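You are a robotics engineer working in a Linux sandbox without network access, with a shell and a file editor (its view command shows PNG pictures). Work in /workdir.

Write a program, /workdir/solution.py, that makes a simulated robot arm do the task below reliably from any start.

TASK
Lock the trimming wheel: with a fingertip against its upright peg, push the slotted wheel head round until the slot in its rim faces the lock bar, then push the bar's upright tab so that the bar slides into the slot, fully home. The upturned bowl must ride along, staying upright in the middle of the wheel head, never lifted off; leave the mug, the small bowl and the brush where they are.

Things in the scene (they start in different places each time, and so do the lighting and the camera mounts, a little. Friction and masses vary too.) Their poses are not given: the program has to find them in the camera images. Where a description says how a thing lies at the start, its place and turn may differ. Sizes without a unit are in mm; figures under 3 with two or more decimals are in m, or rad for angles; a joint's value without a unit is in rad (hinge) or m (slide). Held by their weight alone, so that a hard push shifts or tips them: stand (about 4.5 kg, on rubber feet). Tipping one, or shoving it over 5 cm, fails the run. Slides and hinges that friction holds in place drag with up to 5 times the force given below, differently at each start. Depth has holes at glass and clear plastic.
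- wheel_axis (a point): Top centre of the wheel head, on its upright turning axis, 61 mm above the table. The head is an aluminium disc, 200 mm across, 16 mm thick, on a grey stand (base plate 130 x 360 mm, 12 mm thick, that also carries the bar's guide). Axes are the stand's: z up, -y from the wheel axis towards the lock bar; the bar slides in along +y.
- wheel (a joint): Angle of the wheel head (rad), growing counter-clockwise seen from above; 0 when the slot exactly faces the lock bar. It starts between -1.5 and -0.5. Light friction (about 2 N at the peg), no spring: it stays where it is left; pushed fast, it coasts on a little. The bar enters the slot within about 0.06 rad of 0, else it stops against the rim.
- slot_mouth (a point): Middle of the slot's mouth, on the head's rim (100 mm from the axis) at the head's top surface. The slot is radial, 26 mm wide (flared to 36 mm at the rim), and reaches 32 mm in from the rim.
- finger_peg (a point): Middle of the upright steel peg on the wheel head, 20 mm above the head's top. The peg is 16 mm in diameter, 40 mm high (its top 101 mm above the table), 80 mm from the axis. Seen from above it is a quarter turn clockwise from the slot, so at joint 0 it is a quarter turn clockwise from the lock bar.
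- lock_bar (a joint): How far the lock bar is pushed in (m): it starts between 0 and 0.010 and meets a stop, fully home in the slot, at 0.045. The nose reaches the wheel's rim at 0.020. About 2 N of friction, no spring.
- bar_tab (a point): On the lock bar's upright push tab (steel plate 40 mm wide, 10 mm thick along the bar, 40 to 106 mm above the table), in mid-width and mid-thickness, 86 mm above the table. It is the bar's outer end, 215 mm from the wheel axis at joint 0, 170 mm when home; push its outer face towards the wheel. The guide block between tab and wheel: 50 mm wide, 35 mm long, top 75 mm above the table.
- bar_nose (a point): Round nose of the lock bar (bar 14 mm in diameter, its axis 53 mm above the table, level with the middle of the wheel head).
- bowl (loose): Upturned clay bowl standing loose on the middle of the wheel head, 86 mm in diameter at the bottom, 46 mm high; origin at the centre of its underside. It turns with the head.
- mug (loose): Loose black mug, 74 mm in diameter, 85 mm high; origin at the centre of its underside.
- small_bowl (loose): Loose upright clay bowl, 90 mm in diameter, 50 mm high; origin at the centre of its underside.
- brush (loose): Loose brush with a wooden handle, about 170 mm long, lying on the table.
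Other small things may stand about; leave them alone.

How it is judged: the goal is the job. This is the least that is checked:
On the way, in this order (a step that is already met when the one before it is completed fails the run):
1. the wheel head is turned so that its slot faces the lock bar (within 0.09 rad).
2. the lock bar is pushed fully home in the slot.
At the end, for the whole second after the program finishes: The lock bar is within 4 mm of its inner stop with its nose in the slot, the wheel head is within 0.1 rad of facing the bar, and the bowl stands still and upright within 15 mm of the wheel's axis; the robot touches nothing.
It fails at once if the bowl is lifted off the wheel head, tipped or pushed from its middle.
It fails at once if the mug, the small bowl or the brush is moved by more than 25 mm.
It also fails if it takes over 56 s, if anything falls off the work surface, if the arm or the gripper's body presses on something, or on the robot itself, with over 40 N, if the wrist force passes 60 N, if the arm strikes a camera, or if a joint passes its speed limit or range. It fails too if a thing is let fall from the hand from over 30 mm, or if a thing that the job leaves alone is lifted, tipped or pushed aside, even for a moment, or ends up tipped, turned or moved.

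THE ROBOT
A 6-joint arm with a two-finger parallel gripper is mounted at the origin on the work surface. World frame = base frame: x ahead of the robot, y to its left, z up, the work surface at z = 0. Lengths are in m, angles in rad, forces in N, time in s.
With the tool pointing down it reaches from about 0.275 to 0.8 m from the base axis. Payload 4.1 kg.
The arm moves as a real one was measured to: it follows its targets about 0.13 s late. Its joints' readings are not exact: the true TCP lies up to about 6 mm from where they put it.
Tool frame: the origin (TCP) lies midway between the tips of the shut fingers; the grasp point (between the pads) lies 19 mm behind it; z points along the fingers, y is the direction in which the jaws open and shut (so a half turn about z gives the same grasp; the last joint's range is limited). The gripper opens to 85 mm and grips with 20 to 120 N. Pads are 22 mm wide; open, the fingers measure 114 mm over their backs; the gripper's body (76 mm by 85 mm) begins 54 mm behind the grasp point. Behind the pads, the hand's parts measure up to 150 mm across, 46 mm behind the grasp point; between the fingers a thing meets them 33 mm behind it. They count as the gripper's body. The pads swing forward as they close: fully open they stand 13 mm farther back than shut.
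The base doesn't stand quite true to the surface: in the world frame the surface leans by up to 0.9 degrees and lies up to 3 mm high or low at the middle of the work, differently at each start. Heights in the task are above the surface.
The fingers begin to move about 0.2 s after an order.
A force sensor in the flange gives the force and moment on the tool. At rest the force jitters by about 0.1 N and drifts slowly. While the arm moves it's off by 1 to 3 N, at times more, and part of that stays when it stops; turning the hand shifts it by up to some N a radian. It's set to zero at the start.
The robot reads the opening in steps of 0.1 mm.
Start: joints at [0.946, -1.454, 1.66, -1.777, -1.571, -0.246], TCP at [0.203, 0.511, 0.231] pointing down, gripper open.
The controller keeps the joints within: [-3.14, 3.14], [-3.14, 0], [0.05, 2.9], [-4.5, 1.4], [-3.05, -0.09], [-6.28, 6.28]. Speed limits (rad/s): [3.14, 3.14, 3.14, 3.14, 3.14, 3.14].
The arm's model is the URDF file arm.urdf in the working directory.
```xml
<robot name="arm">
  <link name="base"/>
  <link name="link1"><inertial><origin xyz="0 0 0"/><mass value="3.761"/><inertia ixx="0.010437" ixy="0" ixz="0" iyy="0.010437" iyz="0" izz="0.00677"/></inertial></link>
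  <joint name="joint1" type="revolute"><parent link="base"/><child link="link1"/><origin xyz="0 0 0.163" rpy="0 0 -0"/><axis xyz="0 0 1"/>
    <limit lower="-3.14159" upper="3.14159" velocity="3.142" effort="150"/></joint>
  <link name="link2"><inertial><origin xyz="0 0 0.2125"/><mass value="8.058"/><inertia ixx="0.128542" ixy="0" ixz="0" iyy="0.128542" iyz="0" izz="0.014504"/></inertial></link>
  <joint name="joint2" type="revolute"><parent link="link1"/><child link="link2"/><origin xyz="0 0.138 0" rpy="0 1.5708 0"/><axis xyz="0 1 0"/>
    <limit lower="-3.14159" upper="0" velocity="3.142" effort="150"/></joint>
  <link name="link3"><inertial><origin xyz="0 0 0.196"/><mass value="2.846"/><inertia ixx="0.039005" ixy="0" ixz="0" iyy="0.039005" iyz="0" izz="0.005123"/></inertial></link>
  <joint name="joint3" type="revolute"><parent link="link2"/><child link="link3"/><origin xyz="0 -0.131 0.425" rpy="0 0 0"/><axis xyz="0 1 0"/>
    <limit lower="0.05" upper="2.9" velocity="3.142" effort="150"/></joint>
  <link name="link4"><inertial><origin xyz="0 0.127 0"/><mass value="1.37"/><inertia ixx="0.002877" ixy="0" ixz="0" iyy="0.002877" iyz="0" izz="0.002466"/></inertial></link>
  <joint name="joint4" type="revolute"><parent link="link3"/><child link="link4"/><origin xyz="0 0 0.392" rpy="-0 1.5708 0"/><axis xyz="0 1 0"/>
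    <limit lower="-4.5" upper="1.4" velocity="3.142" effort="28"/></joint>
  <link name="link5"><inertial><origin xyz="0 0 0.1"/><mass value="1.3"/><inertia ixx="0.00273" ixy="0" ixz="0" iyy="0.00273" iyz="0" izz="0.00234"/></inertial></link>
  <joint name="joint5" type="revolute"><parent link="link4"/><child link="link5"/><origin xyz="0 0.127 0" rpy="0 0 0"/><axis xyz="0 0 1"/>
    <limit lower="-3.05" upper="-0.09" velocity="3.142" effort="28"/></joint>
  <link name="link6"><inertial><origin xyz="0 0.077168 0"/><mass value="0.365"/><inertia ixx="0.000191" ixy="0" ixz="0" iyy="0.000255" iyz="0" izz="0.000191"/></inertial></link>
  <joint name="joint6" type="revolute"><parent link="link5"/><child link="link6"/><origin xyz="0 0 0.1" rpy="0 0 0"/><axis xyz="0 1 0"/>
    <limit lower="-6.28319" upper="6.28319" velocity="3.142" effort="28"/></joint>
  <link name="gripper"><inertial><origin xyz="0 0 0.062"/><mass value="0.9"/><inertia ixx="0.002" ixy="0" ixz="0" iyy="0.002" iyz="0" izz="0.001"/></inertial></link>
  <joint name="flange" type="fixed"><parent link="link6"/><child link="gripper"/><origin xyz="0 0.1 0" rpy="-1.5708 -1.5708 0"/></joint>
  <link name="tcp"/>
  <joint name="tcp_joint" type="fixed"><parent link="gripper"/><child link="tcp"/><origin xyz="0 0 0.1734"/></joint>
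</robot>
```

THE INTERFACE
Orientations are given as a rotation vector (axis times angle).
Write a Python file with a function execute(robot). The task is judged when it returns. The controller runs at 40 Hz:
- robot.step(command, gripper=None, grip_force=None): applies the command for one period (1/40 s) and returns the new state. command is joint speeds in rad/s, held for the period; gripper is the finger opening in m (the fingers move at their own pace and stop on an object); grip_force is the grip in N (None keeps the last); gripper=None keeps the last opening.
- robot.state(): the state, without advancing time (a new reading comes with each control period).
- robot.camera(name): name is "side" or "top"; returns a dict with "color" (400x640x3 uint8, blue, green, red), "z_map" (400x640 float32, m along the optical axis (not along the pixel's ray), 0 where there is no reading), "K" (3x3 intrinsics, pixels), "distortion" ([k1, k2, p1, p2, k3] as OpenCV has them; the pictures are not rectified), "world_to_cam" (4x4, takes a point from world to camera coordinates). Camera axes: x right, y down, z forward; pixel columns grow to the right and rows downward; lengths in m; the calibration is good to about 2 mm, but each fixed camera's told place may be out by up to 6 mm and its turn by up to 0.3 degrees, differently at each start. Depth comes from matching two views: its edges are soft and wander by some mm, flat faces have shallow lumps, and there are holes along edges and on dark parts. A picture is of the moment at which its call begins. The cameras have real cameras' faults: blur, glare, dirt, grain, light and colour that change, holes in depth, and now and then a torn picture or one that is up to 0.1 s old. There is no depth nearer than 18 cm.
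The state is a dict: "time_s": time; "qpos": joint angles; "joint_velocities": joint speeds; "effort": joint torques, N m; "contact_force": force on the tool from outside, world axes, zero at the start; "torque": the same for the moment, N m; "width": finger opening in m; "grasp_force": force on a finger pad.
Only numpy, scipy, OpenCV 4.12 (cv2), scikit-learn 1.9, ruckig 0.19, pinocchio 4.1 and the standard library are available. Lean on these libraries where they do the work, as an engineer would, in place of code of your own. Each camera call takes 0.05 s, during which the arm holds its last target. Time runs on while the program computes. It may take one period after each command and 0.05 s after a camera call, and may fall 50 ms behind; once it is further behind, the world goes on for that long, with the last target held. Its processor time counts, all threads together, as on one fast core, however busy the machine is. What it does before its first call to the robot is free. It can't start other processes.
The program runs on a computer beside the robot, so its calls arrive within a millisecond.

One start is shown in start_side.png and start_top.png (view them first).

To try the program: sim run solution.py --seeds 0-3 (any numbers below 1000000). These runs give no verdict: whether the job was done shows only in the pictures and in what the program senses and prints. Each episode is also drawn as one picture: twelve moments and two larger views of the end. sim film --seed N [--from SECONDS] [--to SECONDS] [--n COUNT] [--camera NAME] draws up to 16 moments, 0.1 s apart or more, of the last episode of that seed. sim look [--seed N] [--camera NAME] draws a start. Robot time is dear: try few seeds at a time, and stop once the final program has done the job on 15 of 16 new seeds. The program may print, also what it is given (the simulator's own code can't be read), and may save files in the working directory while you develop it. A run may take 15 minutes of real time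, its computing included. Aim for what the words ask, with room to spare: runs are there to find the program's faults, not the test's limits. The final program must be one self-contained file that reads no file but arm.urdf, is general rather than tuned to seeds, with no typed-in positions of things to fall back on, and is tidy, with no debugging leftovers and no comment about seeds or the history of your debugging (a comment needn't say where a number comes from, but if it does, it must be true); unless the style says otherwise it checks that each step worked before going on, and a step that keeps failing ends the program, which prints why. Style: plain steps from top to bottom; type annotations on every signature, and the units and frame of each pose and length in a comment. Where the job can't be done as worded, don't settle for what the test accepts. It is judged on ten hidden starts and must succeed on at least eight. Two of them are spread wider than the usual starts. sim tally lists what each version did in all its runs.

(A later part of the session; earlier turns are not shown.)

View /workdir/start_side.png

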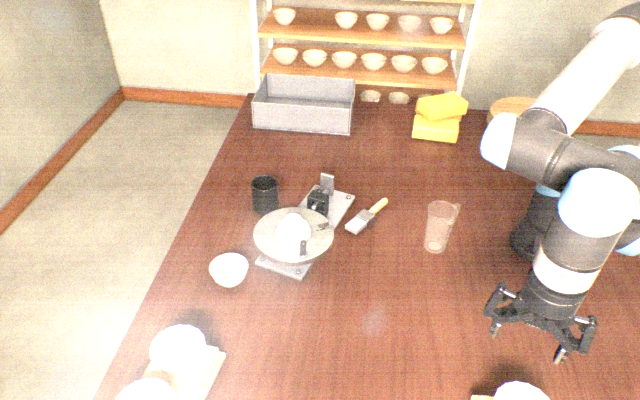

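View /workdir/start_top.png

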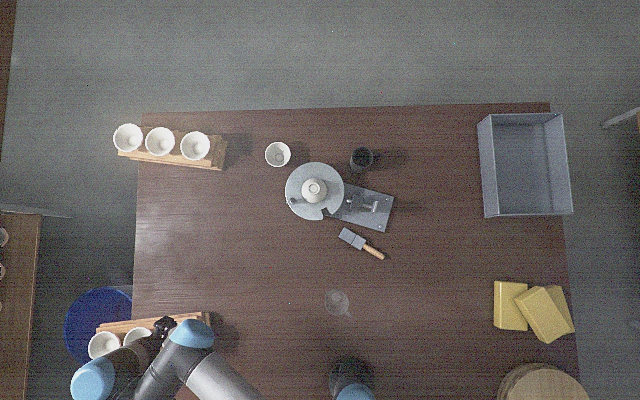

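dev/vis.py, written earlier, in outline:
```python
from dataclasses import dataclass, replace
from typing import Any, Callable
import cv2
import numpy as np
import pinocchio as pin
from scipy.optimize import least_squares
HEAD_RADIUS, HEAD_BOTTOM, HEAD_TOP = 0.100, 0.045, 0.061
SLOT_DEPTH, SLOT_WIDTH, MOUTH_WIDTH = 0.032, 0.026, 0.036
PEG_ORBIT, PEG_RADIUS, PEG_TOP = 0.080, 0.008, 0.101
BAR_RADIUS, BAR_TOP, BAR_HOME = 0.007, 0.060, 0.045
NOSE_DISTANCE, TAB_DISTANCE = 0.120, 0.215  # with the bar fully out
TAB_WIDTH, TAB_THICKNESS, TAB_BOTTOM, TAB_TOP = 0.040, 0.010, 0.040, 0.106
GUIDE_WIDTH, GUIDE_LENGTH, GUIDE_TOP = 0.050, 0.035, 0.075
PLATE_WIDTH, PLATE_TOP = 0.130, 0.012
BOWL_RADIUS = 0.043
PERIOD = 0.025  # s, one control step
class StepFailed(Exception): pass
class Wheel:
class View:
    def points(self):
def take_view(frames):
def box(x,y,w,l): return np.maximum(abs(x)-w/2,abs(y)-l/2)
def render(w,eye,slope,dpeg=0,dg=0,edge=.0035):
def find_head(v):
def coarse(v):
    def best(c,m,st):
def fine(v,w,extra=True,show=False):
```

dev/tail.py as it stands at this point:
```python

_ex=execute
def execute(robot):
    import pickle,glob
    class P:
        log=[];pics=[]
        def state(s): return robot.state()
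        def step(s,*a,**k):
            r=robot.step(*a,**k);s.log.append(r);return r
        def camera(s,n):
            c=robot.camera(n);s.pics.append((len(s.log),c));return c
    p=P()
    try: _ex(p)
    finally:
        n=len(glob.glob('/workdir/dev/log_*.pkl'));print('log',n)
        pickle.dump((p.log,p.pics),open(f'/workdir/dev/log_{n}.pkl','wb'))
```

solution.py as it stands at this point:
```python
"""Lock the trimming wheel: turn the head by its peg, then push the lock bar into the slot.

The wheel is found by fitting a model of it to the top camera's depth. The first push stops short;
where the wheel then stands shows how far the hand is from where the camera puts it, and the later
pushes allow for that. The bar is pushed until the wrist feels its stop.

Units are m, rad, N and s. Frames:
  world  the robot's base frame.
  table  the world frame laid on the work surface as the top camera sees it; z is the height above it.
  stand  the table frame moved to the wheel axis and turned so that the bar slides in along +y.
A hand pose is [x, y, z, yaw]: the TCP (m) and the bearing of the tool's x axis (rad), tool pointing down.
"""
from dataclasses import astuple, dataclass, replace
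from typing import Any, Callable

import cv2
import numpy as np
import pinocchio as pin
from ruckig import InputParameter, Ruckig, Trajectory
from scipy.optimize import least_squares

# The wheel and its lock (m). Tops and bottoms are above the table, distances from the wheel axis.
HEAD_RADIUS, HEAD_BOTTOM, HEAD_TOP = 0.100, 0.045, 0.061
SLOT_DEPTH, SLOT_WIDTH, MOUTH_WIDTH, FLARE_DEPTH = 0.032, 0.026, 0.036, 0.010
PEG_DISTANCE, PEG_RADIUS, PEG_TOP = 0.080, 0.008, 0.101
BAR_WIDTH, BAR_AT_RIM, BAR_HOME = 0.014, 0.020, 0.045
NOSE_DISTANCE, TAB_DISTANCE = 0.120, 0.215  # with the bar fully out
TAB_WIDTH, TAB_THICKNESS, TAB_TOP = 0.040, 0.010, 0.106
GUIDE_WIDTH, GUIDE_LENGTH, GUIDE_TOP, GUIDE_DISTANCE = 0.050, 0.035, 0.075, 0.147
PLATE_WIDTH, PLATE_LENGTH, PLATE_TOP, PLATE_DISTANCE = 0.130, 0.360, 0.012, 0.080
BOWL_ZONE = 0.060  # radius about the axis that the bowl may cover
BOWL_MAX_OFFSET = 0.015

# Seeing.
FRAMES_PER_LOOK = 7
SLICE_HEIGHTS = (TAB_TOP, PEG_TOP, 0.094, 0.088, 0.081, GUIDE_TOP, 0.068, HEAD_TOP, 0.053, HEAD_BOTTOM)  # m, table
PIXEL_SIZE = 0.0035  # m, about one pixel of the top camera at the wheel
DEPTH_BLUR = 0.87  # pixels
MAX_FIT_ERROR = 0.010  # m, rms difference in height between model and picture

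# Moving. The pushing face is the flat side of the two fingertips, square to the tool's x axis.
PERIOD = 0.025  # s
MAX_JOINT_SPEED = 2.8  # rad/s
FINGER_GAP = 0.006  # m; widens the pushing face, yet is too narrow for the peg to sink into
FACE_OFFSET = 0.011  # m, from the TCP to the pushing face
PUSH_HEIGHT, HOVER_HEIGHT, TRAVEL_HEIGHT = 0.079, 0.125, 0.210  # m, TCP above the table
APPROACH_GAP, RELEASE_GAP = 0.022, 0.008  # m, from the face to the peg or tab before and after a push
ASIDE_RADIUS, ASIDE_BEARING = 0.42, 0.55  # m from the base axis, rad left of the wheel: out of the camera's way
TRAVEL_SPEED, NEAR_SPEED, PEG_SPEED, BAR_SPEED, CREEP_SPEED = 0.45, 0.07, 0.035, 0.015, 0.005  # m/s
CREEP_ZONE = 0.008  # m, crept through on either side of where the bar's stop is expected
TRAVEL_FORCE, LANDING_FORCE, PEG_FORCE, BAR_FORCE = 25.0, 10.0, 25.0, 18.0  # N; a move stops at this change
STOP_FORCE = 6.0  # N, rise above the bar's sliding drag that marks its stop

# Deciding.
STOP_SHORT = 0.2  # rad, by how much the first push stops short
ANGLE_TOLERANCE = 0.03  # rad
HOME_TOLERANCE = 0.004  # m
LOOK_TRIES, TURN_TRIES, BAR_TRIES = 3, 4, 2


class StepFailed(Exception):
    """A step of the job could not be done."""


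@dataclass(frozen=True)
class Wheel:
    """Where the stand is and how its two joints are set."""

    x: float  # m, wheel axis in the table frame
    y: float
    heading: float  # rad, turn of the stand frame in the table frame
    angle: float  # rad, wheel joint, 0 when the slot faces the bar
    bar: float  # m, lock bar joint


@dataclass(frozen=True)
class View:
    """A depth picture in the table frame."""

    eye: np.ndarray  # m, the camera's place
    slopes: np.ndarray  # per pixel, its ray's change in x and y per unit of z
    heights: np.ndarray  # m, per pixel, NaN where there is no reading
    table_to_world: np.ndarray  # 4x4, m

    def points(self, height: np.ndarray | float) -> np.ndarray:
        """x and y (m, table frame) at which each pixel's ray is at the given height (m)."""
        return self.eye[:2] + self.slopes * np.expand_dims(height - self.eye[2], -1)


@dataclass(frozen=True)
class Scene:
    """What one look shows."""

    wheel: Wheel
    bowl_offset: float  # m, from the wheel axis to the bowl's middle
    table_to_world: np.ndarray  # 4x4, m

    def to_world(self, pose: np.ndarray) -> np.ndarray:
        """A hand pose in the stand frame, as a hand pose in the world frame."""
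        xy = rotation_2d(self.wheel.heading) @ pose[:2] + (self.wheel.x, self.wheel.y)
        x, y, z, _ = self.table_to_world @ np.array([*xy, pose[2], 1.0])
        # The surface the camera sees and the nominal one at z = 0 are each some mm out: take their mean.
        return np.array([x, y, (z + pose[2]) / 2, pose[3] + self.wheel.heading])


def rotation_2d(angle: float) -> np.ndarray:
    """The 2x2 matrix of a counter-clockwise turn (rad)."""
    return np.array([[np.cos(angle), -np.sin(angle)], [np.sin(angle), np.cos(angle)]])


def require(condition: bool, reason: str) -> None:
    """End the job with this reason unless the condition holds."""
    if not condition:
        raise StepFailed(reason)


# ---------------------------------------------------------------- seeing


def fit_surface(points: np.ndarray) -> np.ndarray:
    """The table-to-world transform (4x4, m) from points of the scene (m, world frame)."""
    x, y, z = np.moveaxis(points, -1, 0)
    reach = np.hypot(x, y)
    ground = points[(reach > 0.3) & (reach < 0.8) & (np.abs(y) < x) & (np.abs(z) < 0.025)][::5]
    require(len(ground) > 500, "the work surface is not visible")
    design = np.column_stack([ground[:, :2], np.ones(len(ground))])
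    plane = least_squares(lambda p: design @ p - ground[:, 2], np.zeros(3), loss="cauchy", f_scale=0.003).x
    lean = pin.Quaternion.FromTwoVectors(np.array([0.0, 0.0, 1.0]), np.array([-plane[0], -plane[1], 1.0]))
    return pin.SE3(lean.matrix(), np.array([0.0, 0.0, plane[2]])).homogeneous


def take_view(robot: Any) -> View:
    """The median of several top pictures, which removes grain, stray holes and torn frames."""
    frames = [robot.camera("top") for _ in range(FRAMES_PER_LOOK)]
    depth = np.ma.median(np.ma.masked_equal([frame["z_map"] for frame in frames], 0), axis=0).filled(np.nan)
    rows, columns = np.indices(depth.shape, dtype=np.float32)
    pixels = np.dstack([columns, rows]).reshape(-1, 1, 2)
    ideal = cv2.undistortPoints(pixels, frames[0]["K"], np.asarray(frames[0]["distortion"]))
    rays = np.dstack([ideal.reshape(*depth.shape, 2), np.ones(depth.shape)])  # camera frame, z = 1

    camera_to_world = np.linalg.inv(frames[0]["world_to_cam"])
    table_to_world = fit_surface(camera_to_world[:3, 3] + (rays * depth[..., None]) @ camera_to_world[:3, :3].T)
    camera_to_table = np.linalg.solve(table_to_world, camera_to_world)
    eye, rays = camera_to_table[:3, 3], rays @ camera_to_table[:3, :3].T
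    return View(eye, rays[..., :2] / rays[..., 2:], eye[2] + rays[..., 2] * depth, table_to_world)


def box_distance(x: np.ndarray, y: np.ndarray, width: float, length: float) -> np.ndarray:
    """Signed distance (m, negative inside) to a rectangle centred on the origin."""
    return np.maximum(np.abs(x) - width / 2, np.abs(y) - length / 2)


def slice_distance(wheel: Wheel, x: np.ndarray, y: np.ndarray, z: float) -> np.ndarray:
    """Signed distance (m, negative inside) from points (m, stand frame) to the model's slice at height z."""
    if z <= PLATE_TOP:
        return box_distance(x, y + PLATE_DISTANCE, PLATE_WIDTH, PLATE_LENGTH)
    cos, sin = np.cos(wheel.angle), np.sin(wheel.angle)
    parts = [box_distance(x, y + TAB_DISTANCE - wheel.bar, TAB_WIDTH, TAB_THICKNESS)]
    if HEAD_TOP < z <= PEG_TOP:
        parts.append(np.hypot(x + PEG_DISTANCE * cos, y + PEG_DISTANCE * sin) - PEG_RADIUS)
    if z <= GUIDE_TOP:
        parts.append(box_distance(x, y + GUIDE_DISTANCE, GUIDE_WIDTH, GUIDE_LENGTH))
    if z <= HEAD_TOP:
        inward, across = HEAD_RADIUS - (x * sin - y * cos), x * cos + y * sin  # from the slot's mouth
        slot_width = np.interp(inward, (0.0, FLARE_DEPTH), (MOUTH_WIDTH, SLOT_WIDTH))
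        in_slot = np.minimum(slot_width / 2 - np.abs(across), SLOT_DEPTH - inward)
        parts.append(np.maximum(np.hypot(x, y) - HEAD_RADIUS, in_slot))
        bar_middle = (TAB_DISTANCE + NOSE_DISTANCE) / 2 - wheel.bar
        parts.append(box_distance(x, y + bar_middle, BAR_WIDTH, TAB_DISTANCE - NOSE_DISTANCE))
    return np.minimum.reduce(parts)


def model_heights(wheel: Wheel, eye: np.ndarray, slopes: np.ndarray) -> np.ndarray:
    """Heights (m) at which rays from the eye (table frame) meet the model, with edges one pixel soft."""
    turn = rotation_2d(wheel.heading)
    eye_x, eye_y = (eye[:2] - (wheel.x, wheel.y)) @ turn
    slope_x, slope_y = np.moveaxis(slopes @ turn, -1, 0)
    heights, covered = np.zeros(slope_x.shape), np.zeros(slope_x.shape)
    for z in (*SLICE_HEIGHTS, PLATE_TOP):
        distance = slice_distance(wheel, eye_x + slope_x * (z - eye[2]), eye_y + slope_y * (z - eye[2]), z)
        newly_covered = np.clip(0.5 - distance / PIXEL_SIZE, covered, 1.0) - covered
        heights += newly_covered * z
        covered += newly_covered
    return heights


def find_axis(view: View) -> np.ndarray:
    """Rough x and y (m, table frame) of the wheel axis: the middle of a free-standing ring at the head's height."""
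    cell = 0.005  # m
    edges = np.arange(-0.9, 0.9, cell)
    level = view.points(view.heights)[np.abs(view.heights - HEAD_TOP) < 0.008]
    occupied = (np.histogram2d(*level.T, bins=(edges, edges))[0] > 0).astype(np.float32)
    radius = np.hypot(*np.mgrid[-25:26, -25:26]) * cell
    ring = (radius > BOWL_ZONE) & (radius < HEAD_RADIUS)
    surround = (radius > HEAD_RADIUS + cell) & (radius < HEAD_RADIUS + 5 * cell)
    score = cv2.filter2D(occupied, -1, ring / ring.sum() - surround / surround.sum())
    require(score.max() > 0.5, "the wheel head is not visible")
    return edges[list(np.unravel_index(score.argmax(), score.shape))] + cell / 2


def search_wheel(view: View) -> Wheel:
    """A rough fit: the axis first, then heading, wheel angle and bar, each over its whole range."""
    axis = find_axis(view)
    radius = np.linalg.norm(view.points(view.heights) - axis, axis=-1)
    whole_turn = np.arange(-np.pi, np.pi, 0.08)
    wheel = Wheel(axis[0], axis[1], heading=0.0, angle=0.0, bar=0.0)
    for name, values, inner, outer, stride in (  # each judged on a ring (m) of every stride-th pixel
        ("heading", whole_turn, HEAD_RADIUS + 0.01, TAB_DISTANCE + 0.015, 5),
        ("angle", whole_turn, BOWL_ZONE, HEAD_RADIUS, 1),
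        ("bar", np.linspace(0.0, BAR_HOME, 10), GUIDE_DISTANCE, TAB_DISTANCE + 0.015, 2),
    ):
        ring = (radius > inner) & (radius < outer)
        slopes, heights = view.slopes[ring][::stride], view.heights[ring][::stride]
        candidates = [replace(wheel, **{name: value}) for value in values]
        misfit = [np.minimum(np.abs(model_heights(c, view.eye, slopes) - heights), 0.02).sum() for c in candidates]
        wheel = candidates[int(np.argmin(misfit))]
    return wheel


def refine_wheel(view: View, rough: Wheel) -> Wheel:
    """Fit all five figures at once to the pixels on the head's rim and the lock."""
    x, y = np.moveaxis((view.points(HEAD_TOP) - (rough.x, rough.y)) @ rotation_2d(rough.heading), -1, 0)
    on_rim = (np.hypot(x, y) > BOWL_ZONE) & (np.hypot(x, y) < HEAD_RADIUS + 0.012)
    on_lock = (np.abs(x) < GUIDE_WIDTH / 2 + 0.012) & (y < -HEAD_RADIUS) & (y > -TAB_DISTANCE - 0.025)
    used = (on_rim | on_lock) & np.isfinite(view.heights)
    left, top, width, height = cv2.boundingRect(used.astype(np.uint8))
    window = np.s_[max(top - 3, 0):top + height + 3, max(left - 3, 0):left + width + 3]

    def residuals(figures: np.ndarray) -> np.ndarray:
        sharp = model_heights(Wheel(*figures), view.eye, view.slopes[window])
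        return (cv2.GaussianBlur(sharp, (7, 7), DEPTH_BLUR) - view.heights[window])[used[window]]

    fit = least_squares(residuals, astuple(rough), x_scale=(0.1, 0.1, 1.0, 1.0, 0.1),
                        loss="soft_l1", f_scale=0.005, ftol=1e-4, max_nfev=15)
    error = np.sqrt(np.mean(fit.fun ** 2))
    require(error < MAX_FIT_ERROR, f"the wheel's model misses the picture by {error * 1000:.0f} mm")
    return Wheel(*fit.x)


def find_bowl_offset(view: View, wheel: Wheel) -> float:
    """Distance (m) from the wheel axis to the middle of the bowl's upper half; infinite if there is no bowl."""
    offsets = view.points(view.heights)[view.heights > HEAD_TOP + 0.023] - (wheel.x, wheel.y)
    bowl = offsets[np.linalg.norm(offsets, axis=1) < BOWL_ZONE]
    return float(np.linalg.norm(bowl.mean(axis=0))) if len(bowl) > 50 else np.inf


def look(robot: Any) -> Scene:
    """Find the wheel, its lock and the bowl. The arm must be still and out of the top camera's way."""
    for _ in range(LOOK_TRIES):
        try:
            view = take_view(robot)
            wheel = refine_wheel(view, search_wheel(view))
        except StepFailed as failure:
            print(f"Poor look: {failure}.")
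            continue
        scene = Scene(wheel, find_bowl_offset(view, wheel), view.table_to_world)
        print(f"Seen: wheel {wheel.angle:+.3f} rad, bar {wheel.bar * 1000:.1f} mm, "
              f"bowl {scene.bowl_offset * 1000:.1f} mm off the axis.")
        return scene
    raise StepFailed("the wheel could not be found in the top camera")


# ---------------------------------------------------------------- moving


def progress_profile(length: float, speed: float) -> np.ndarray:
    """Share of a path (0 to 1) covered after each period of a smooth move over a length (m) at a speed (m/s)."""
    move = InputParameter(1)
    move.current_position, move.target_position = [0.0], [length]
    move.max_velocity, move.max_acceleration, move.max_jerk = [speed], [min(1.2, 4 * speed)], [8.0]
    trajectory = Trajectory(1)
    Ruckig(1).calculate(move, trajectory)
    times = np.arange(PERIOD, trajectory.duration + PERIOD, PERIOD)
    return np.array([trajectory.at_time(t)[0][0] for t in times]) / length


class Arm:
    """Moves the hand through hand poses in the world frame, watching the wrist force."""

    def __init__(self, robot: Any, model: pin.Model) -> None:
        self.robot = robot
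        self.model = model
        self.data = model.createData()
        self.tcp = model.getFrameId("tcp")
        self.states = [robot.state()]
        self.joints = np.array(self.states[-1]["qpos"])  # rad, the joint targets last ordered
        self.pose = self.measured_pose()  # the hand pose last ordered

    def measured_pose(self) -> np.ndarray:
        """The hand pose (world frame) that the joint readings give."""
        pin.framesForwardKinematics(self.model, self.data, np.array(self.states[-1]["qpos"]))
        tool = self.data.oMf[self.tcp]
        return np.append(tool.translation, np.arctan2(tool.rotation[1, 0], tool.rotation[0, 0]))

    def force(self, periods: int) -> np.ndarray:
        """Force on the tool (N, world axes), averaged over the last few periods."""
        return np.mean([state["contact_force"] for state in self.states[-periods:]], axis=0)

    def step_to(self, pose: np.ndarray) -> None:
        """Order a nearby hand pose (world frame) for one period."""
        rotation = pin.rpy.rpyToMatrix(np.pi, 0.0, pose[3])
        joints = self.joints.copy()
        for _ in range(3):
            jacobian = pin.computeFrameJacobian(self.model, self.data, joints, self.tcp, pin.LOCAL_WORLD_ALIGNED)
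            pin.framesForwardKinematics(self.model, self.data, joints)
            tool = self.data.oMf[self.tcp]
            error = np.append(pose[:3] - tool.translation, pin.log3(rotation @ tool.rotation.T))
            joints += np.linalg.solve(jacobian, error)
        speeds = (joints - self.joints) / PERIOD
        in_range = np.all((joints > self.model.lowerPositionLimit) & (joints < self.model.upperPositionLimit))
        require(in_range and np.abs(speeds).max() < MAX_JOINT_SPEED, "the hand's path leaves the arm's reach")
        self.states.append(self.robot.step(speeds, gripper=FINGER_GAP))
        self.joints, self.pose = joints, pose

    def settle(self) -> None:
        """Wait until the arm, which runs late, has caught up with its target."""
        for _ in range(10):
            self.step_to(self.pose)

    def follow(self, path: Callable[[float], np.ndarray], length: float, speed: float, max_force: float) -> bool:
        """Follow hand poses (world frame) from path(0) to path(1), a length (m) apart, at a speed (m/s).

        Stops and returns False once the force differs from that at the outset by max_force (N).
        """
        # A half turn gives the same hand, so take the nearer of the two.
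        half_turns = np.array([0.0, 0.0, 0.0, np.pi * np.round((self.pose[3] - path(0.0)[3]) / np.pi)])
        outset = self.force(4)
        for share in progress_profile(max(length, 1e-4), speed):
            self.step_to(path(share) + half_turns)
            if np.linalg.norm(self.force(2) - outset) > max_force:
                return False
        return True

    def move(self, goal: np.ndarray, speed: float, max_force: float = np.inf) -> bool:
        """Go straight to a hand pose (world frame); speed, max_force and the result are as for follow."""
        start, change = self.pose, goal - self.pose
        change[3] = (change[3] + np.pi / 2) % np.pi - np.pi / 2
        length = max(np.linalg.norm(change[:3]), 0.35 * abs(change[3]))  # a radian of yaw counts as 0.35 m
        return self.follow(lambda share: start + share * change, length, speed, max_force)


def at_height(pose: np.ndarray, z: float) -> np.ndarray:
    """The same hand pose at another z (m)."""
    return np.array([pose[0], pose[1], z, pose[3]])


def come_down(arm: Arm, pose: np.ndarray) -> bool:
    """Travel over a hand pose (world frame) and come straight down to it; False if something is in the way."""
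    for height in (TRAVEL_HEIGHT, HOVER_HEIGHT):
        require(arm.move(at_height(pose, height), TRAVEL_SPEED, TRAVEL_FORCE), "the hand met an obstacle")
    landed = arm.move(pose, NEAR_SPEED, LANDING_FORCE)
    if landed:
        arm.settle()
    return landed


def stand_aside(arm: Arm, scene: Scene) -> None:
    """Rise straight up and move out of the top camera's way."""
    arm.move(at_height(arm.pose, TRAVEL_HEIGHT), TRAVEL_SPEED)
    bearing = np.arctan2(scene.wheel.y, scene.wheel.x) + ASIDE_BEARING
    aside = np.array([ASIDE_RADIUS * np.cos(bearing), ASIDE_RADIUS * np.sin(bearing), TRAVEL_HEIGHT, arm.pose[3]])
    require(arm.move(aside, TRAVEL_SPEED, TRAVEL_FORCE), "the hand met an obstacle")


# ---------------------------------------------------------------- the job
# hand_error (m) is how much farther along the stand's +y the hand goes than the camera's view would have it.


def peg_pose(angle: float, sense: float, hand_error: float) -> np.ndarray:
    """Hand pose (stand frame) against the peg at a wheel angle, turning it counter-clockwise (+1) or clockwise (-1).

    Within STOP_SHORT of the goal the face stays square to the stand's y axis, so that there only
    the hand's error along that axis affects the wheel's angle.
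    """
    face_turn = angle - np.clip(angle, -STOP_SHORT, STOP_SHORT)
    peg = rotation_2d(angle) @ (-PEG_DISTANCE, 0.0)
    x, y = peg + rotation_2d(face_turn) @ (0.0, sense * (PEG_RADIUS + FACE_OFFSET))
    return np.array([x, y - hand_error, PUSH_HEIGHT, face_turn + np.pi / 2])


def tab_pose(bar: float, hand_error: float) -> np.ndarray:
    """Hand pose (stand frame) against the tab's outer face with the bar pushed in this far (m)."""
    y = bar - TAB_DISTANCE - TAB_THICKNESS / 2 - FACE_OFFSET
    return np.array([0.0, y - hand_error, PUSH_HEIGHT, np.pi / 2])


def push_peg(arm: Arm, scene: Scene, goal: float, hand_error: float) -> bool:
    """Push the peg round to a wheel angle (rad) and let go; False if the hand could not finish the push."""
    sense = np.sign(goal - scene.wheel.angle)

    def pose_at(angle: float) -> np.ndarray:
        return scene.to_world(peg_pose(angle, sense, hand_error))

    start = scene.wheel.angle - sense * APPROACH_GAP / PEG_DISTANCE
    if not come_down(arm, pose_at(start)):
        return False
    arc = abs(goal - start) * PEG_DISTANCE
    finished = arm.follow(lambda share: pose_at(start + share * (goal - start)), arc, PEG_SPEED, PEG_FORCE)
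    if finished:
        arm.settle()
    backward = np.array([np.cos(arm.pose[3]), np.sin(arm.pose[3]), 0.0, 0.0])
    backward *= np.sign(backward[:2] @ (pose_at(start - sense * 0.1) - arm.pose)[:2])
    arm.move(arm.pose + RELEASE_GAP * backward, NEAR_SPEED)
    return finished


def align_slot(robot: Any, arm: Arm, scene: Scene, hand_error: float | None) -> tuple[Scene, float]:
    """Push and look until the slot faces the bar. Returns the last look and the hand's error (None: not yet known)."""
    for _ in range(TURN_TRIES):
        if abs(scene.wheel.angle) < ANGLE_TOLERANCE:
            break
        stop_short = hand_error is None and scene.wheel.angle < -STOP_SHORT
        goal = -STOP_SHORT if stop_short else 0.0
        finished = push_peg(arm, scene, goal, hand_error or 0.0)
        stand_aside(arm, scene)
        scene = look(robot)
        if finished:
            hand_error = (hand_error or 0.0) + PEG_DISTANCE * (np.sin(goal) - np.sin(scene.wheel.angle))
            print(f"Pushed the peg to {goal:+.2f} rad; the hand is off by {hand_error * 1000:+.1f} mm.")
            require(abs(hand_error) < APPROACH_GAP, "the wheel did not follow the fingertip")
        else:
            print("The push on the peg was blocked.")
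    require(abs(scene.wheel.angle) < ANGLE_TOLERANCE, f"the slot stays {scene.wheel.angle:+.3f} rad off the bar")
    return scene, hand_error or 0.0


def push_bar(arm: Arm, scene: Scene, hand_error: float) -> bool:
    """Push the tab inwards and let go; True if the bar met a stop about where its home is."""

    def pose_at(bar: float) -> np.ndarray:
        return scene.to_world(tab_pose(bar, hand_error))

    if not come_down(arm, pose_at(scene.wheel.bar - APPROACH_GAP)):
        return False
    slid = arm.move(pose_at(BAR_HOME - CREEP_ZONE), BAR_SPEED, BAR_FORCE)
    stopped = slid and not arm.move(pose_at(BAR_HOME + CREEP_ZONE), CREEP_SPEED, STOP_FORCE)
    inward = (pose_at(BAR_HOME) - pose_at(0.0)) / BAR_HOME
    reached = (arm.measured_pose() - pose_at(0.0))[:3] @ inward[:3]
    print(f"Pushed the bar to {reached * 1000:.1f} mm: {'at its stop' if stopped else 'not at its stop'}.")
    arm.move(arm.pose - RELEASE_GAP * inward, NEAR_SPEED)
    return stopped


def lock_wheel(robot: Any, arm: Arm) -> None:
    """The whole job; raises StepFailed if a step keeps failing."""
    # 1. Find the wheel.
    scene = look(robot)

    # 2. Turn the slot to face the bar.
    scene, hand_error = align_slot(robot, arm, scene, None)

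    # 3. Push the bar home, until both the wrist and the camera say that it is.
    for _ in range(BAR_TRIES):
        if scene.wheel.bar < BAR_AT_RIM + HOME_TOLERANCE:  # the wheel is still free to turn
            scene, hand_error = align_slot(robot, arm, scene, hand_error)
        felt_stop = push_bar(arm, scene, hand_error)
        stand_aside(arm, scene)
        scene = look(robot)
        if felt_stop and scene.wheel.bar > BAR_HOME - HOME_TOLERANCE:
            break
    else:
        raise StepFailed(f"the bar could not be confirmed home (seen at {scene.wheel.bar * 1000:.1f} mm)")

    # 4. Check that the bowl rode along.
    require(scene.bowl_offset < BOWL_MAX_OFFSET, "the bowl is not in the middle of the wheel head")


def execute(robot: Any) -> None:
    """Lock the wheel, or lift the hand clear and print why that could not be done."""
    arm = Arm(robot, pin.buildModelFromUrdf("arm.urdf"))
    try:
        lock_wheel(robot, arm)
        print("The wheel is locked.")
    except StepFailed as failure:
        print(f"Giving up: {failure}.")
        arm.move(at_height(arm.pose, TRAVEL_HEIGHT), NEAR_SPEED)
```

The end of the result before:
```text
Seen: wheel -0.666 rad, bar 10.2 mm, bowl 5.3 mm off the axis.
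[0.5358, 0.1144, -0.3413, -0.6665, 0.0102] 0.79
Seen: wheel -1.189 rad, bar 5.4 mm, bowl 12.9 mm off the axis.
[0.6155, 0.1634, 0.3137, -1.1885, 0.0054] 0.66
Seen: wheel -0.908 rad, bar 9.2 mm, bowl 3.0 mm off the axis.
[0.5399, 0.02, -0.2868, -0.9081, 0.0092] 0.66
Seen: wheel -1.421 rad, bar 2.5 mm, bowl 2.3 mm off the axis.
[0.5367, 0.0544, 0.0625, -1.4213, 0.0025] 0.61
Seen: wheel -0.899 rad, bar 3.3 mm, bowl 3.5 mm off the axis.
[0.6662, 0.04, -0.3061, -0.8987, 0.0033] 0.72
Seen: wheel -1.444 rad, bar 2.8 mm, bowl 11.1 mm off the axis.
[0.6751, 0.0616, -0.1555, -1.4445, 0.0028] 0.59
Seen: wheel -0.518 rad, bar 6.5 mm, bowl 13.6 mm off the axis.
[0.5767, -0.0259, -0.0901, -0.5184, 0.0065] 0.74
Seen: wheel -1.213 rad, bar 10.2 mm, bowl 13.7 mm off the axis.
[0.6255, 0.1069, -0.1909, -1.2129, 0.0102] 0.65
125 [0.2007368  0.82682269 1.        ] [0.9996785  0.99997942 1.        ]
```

```bash
cd /workdir; python - <<'E'
s=open('solution.py').read()
def rep(a,b):
    global s
    assert s.count(a)==1,a
    s=s.replace(a,b)
rep('''    backward = np.array([np.cos(arm.pose[3]), np.sin(arm.pose[3]), 0.0, 0.0])
    backward *= np.sign(backward[:2] @ (pose_at(start - sense * 0.1) - arm.pose)[:2])
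    arm.move(arm.pose + RELEASE_GAP * backward, NEAR_SPEED)
''','''    arm.back_off()
''')
rep('''    arm.move(arm.pose - RELEASE_GAP * inward, NEAR_SPEED)
''','''    arm.back_off()
''')
rep('''        return self.follow(lambda share: start + share * change, length, speed, max_force)
''','''        return self.follow(lambda share: start + share * change, length, speed, max_force)

    def back_off(self) -> None:
        """Let go of what is being pushed by going back a little along the way the hand came."""
        earlier = next(pose for pose in reversed(self.trail) if np.linalg.norm((pose - self.pose)[:3]) > RELEASE_GAP)
        self.move(earlier, NEAR_SPEED)
''')
rep('''  # the hand pose last ordered
''','''  # the hand pose last ordered
        self.trail = [self.pose]  # every hand pose ordered so far
''')
rep('''        self.joints, self.pose = joints, pose
''','''        self.joints, self.pose = joints, pose
        self.trail.append(pose)
''')
rep("BOWL_MAX_OFFSET = 0.015\n","")
rep("HOME_TOLERANCE = 0.004  # m\n","HOME_TOLERANCE = 0.004  # m\nBOWL_TOLERANCE = 0.005  # m, change in the bowl's distance from the axis\n")
rep('''    scene = look(robot)

    # 2.''','''    scene = look(robot)
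    bowl_offset = scene.bowl_offset

    # 2.''')
rep('''scene.bowl_offset < BOWL_MAX_OFFSET, "the bowl is not in the middle of the wheel head"''','''abs(scene.bowl_offset - bowl_offset) < BOWL_TOLERANCE, "the bowl has shifted on the wheel head"''')
open('solution.py','w').write(s)
E
cat solution.py dev/tail.py > dev/run.py; sim run dev/run.py --seeds 0-1
cat > dev/plot.py <<'E'
import sys,pickle,numpy as np,cv2,pinocchio as pin
m=pin.buildModelFromUrdf('/workdir/arm.urdf');d=m.createData();out=[]
for n in sys.argv[1:]:
    L,_=pickle.load(open(f'/workdir/dev/log_{n}.pkl','rb'));im=np.full((450,1800,3),255,np.uint8)
    t=np.array([s['time_s'] for s in L]);F=np.array([s['contact_force'] for s in L]);z=[]
    for s in L: pin.framesForwardKinematics(m,d,s['qpos']);z.append(d.oMf[m.getFrameId('tcp')].translation[2])
    for f in range(-25,26,5): cv2.line(im,(0,225-f*8),(1800,225-f*8),(220,)*3);cv2.putText(im,str(f),(0,225-f*8),0,.4,(0,0,0))
    for k in range(0,45,2): cv2.putText(im,str(k),(k*42,445),0,.4,(0,0,0))
    for y,c in zip([*F.T,np.array(z)*100],[(0,0,255),(0,160,0),(255,0,0),(120,120,120)]): cv2.polylines(im,[np.c_[t*42,225-y*8].astype(np.int32)],False,c)
    out.append(im);print(n,'width',L[-1]['width'])
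cv2.imwrite('/workdir/dev/a.png',np.vstack(out))
E
python dev/plot.py 0 1
```

View /workdir/dev/a.png

```text
seed 0: ran (30.97 s, 1.32 s of it while the program computed)
  peaks (forces smoothed over 0.04 s; joint_speed as a share of its limit): {'wrist_N': 17.07, 'joint_speed': 0.37}
  printed:
    Seen: wheel -0.671 rad, bar 10.2 mm, bowl 5.3 mm off the axis.
    Seen: wheel -0.242 rad, bar 10.6 mm, bowl 3.9 mm off the axis.
    Pushed the peg to -0.20 rad; the hand is off by +3.3 mm.
    Seen: wheel +0.001 rad, bar 10.1 mm, bowl 4.6 mm off the axis.
    Pushed the peg to +0.00 rad; the hand is off by +3.2 mm.
    Pushed the bar to 45.7 mm: at its stop.
    Seen: wheel +0.002 rad, bar 46.7 mm, bowl 4.4 mm off the axis.
    The wheel is locked.
    log 0
seed 1: ran (34.11 s, 1.28 s of it while the program computed)
  peaks (forces smoothed over 0.04 s; joint_speed as a share of its limit): {'wrist_N': 14.69, 'joint_speed': 0.32}
  printed:
    Seen: wheel -1.184 rad, bar 5.3 mm, bowl 12.6 mm off the axis.
    Seen: wheel -0.356 rad, bar 5.9 mm, bowl 11.2 mm off the axis.
    Pushed the peg to -0.20 rad; the hand is off by +12.0 mm.
    Seen: wheel +0.007 rad, bar 6.0 mm, bowl 11.3 mm off the axis.
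    Pushed the peg to +0.00 rad; the hand is off by +11.4 mm.
    Pushed the bar to 46.9 mm: at its stop.
    Seen: wheel +0.017 rad, bar 45.0 mm, bowl 10.5 mm off the axis.
    The wheel is locked.
    log 1
seed 0 drawn, picture: /workdir/pics/film_12_0.png
seed 1 drawn, picture: /workdir/pics/film_12_1.png
2 run
0 width 0.005984
1 width 0.005984
```

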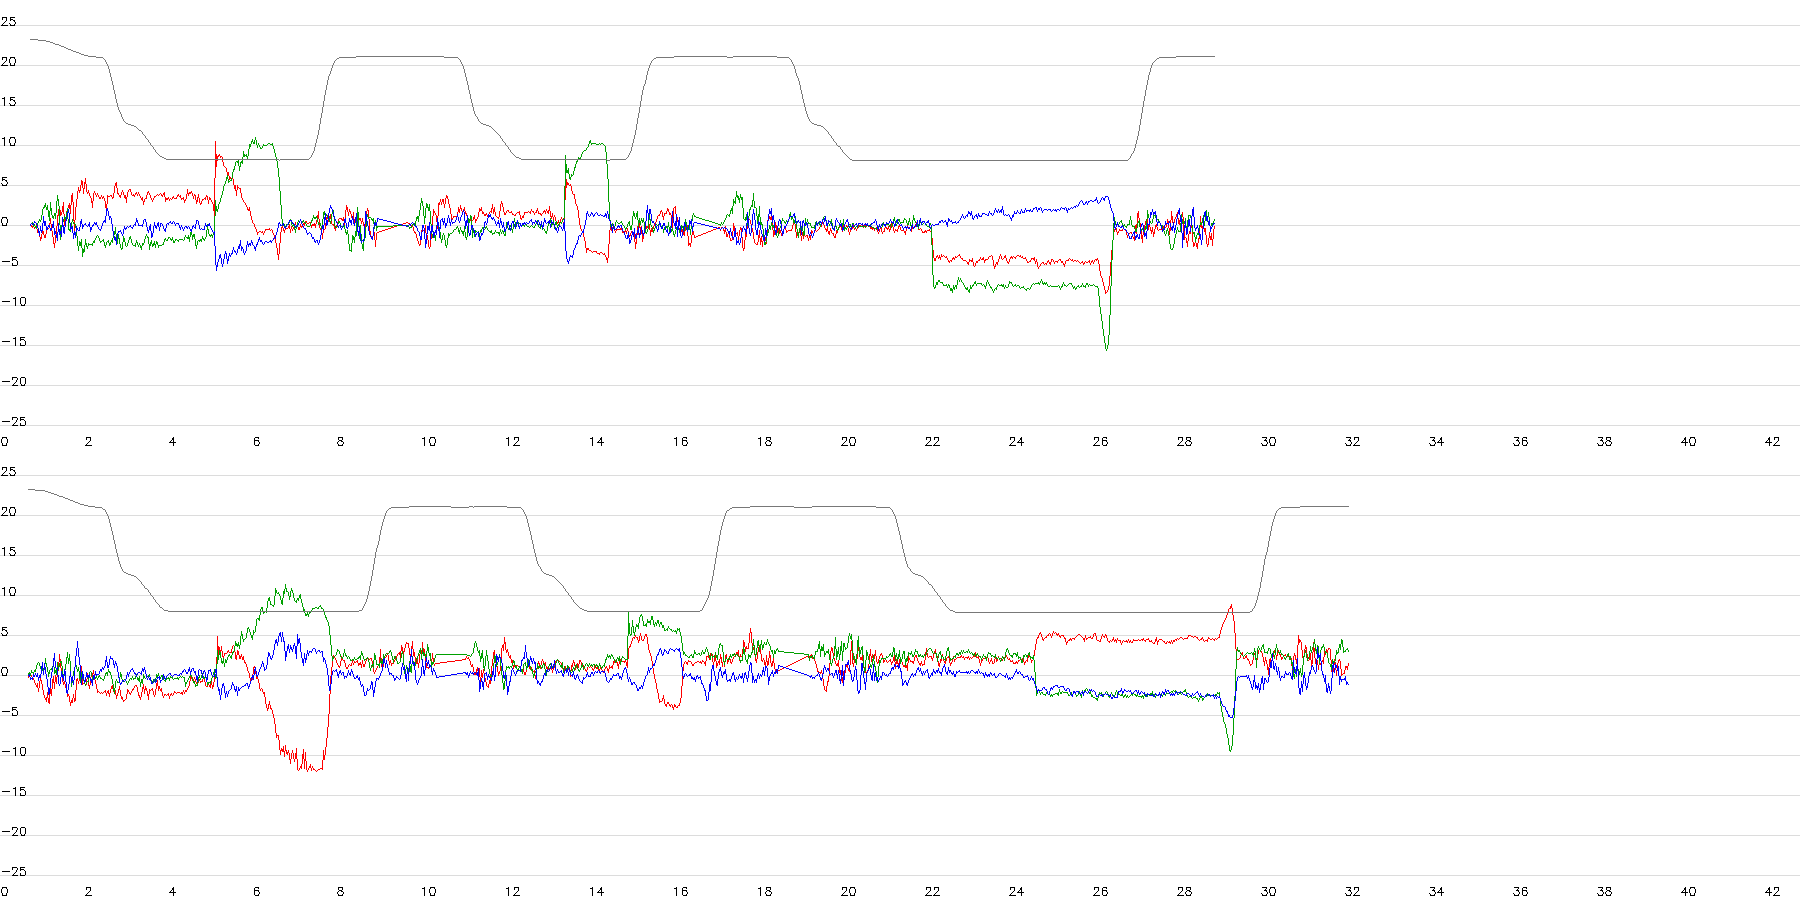

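```bash
cd /workdir/dev; cat > cyl.py <<'E'
import pickle,numpy as np,cv2
from scipy.optimize import least_squares
from vis import take_view
np.set_printoptions(precision=1,suppress=True,linewidth=200)
sets=[(f,p[:3]) for f,p in pickle.load(open('g.pkl','rb'))]+[(pickle.load(open(f's{s}.pkl','rb'))['side'],np.array([.20337,.51099,.2313])) for s in range(8)]
im=np.full((1000,1600,3),255,np.uint8)
for k,(fr,p) in enumerate(sets):
    v=take_view(fr);P=np.dstack([v.points(),v.height]).reshape(-1,3);P=P[np.isfinite(P[:,2])]@v.surface[:3,:3].T+v.surface[:3,3]-p
    P=P[(np.hypot(P[:,0],P[:,1])<.075)&(P[:,2]>-.02)]
    o=[]
    for z0,z1 in ((.115,.15),(.15,.18),(.18,.21),(.21,.24)):
        Q=P[(P[:,2]>z0)&(P[:,2]<z1)]
        r=least_squares(lambda c:np.hypot(*(Q[:,:2]-c[:2]).T)-c[2],[0,0,.04],loss='cauchy',f_scale=.001);o.append((r.x*1e3,len(Q)))
    print(k,*o)
    if k in(0,1,2,8):
        j=[0,1,2,8].index(k)
        for q in P: cv2.circle(im,(int(j*400+np.hypot(*q[:2])*5000),int(930-q[2]*3000)),1,(0,0,0))
for z in range(0,300,20): cv2.putText(im,str(z),(0,930-z*3),0,.5,(0,0,255))
cv2.imwrite('a.png',im)
E
python cyl.py
```

View /workdir/dev/a.png

View /workdir/pics/film_12_1.png

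```text
0 (array([ 1.6, -0.3, 37.1]), 954) (array([ 2.3,  0.5, 36.3]), 1184) (array([ 3.1, -0.3, 36.8]), 1250) (array([ 2.9,  1.3, 35.8]), 1388)
1 (array([ 1.9, -0.5, 37.3]), 995) (array([ 2.5, -0.6, 37.2]), 1168) (array([ 3.4, -0. , 37.2]), 1275) (array([ 2.9,  0.6, 36.4]), 1418)
2 (array([ 1.1, -0.1, 37.2]), 1000) (array([ 0.7, -0.8, 37. ]), 1131) (array([ 0.7, -1.9, 38.5]), 1249) (array([ 1.6, -0.8, 37.7]), 1391)
3 (array([ 1. , -3.1, 36.9]), 929) (array([ 1.1, -2.4, 36.1]), 1072) (array([ 1. , -3.1, 37.1]), 1173) (array([ 0.9, -3.6, 37.8]), 1252)
4 (array([ 9.2,  4.7, 36.7]), 846) (array([ 9.2,  5.6, 35.4]), 1041) (array([ 7.2,  1.6, 39.1]), 1079) (array([ 8.4,  3.8, 37.6]), 1203)
5 (array([ 1.5,  2.7, 36.7]), 843) (array([ 1.7,  2.9, 36.8]), 1154) (array([ 0.2,  1.7, 38.6]), 1159) (array([ 1.9,  4.5, 36.5]), 1274)
6 (array([ 2.4, -2.6, 37.6]), 873) (array([ 2.3, -1.1, 36. ]), 1075) (array([ 1.4, -2.4, 37.6]), 1119) (array([ 2.4, -2.9, 38. ]), 1262)
7 (array([ 0.4, -1.2, 37.3]), 830) (array([ 1.4, -1.3, 37. ]), 1056) (array([ 1.1, -2.3, 38.1]), 1128) (array([ 2.1, -0.2, 36.5]), 1235)
8 (array([ 1.6,  5.7, 36.2]), 846) (array([ 1.8,  5.7, 36.1]), 1137) (array([ 1. ,  5.1, 36.5]), 1188) (array([ 0.9,  5.8, 36.5]), 1277)
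9 (array([ 2.7,  0.8, 36.8]), 852) (array([ 2.3,  1. , 36.5]), 1077) (array([ 1.7, -1.1, 38.8]), 1132) (array([ 1.7,  0.1, 38.3]), 1285)
```

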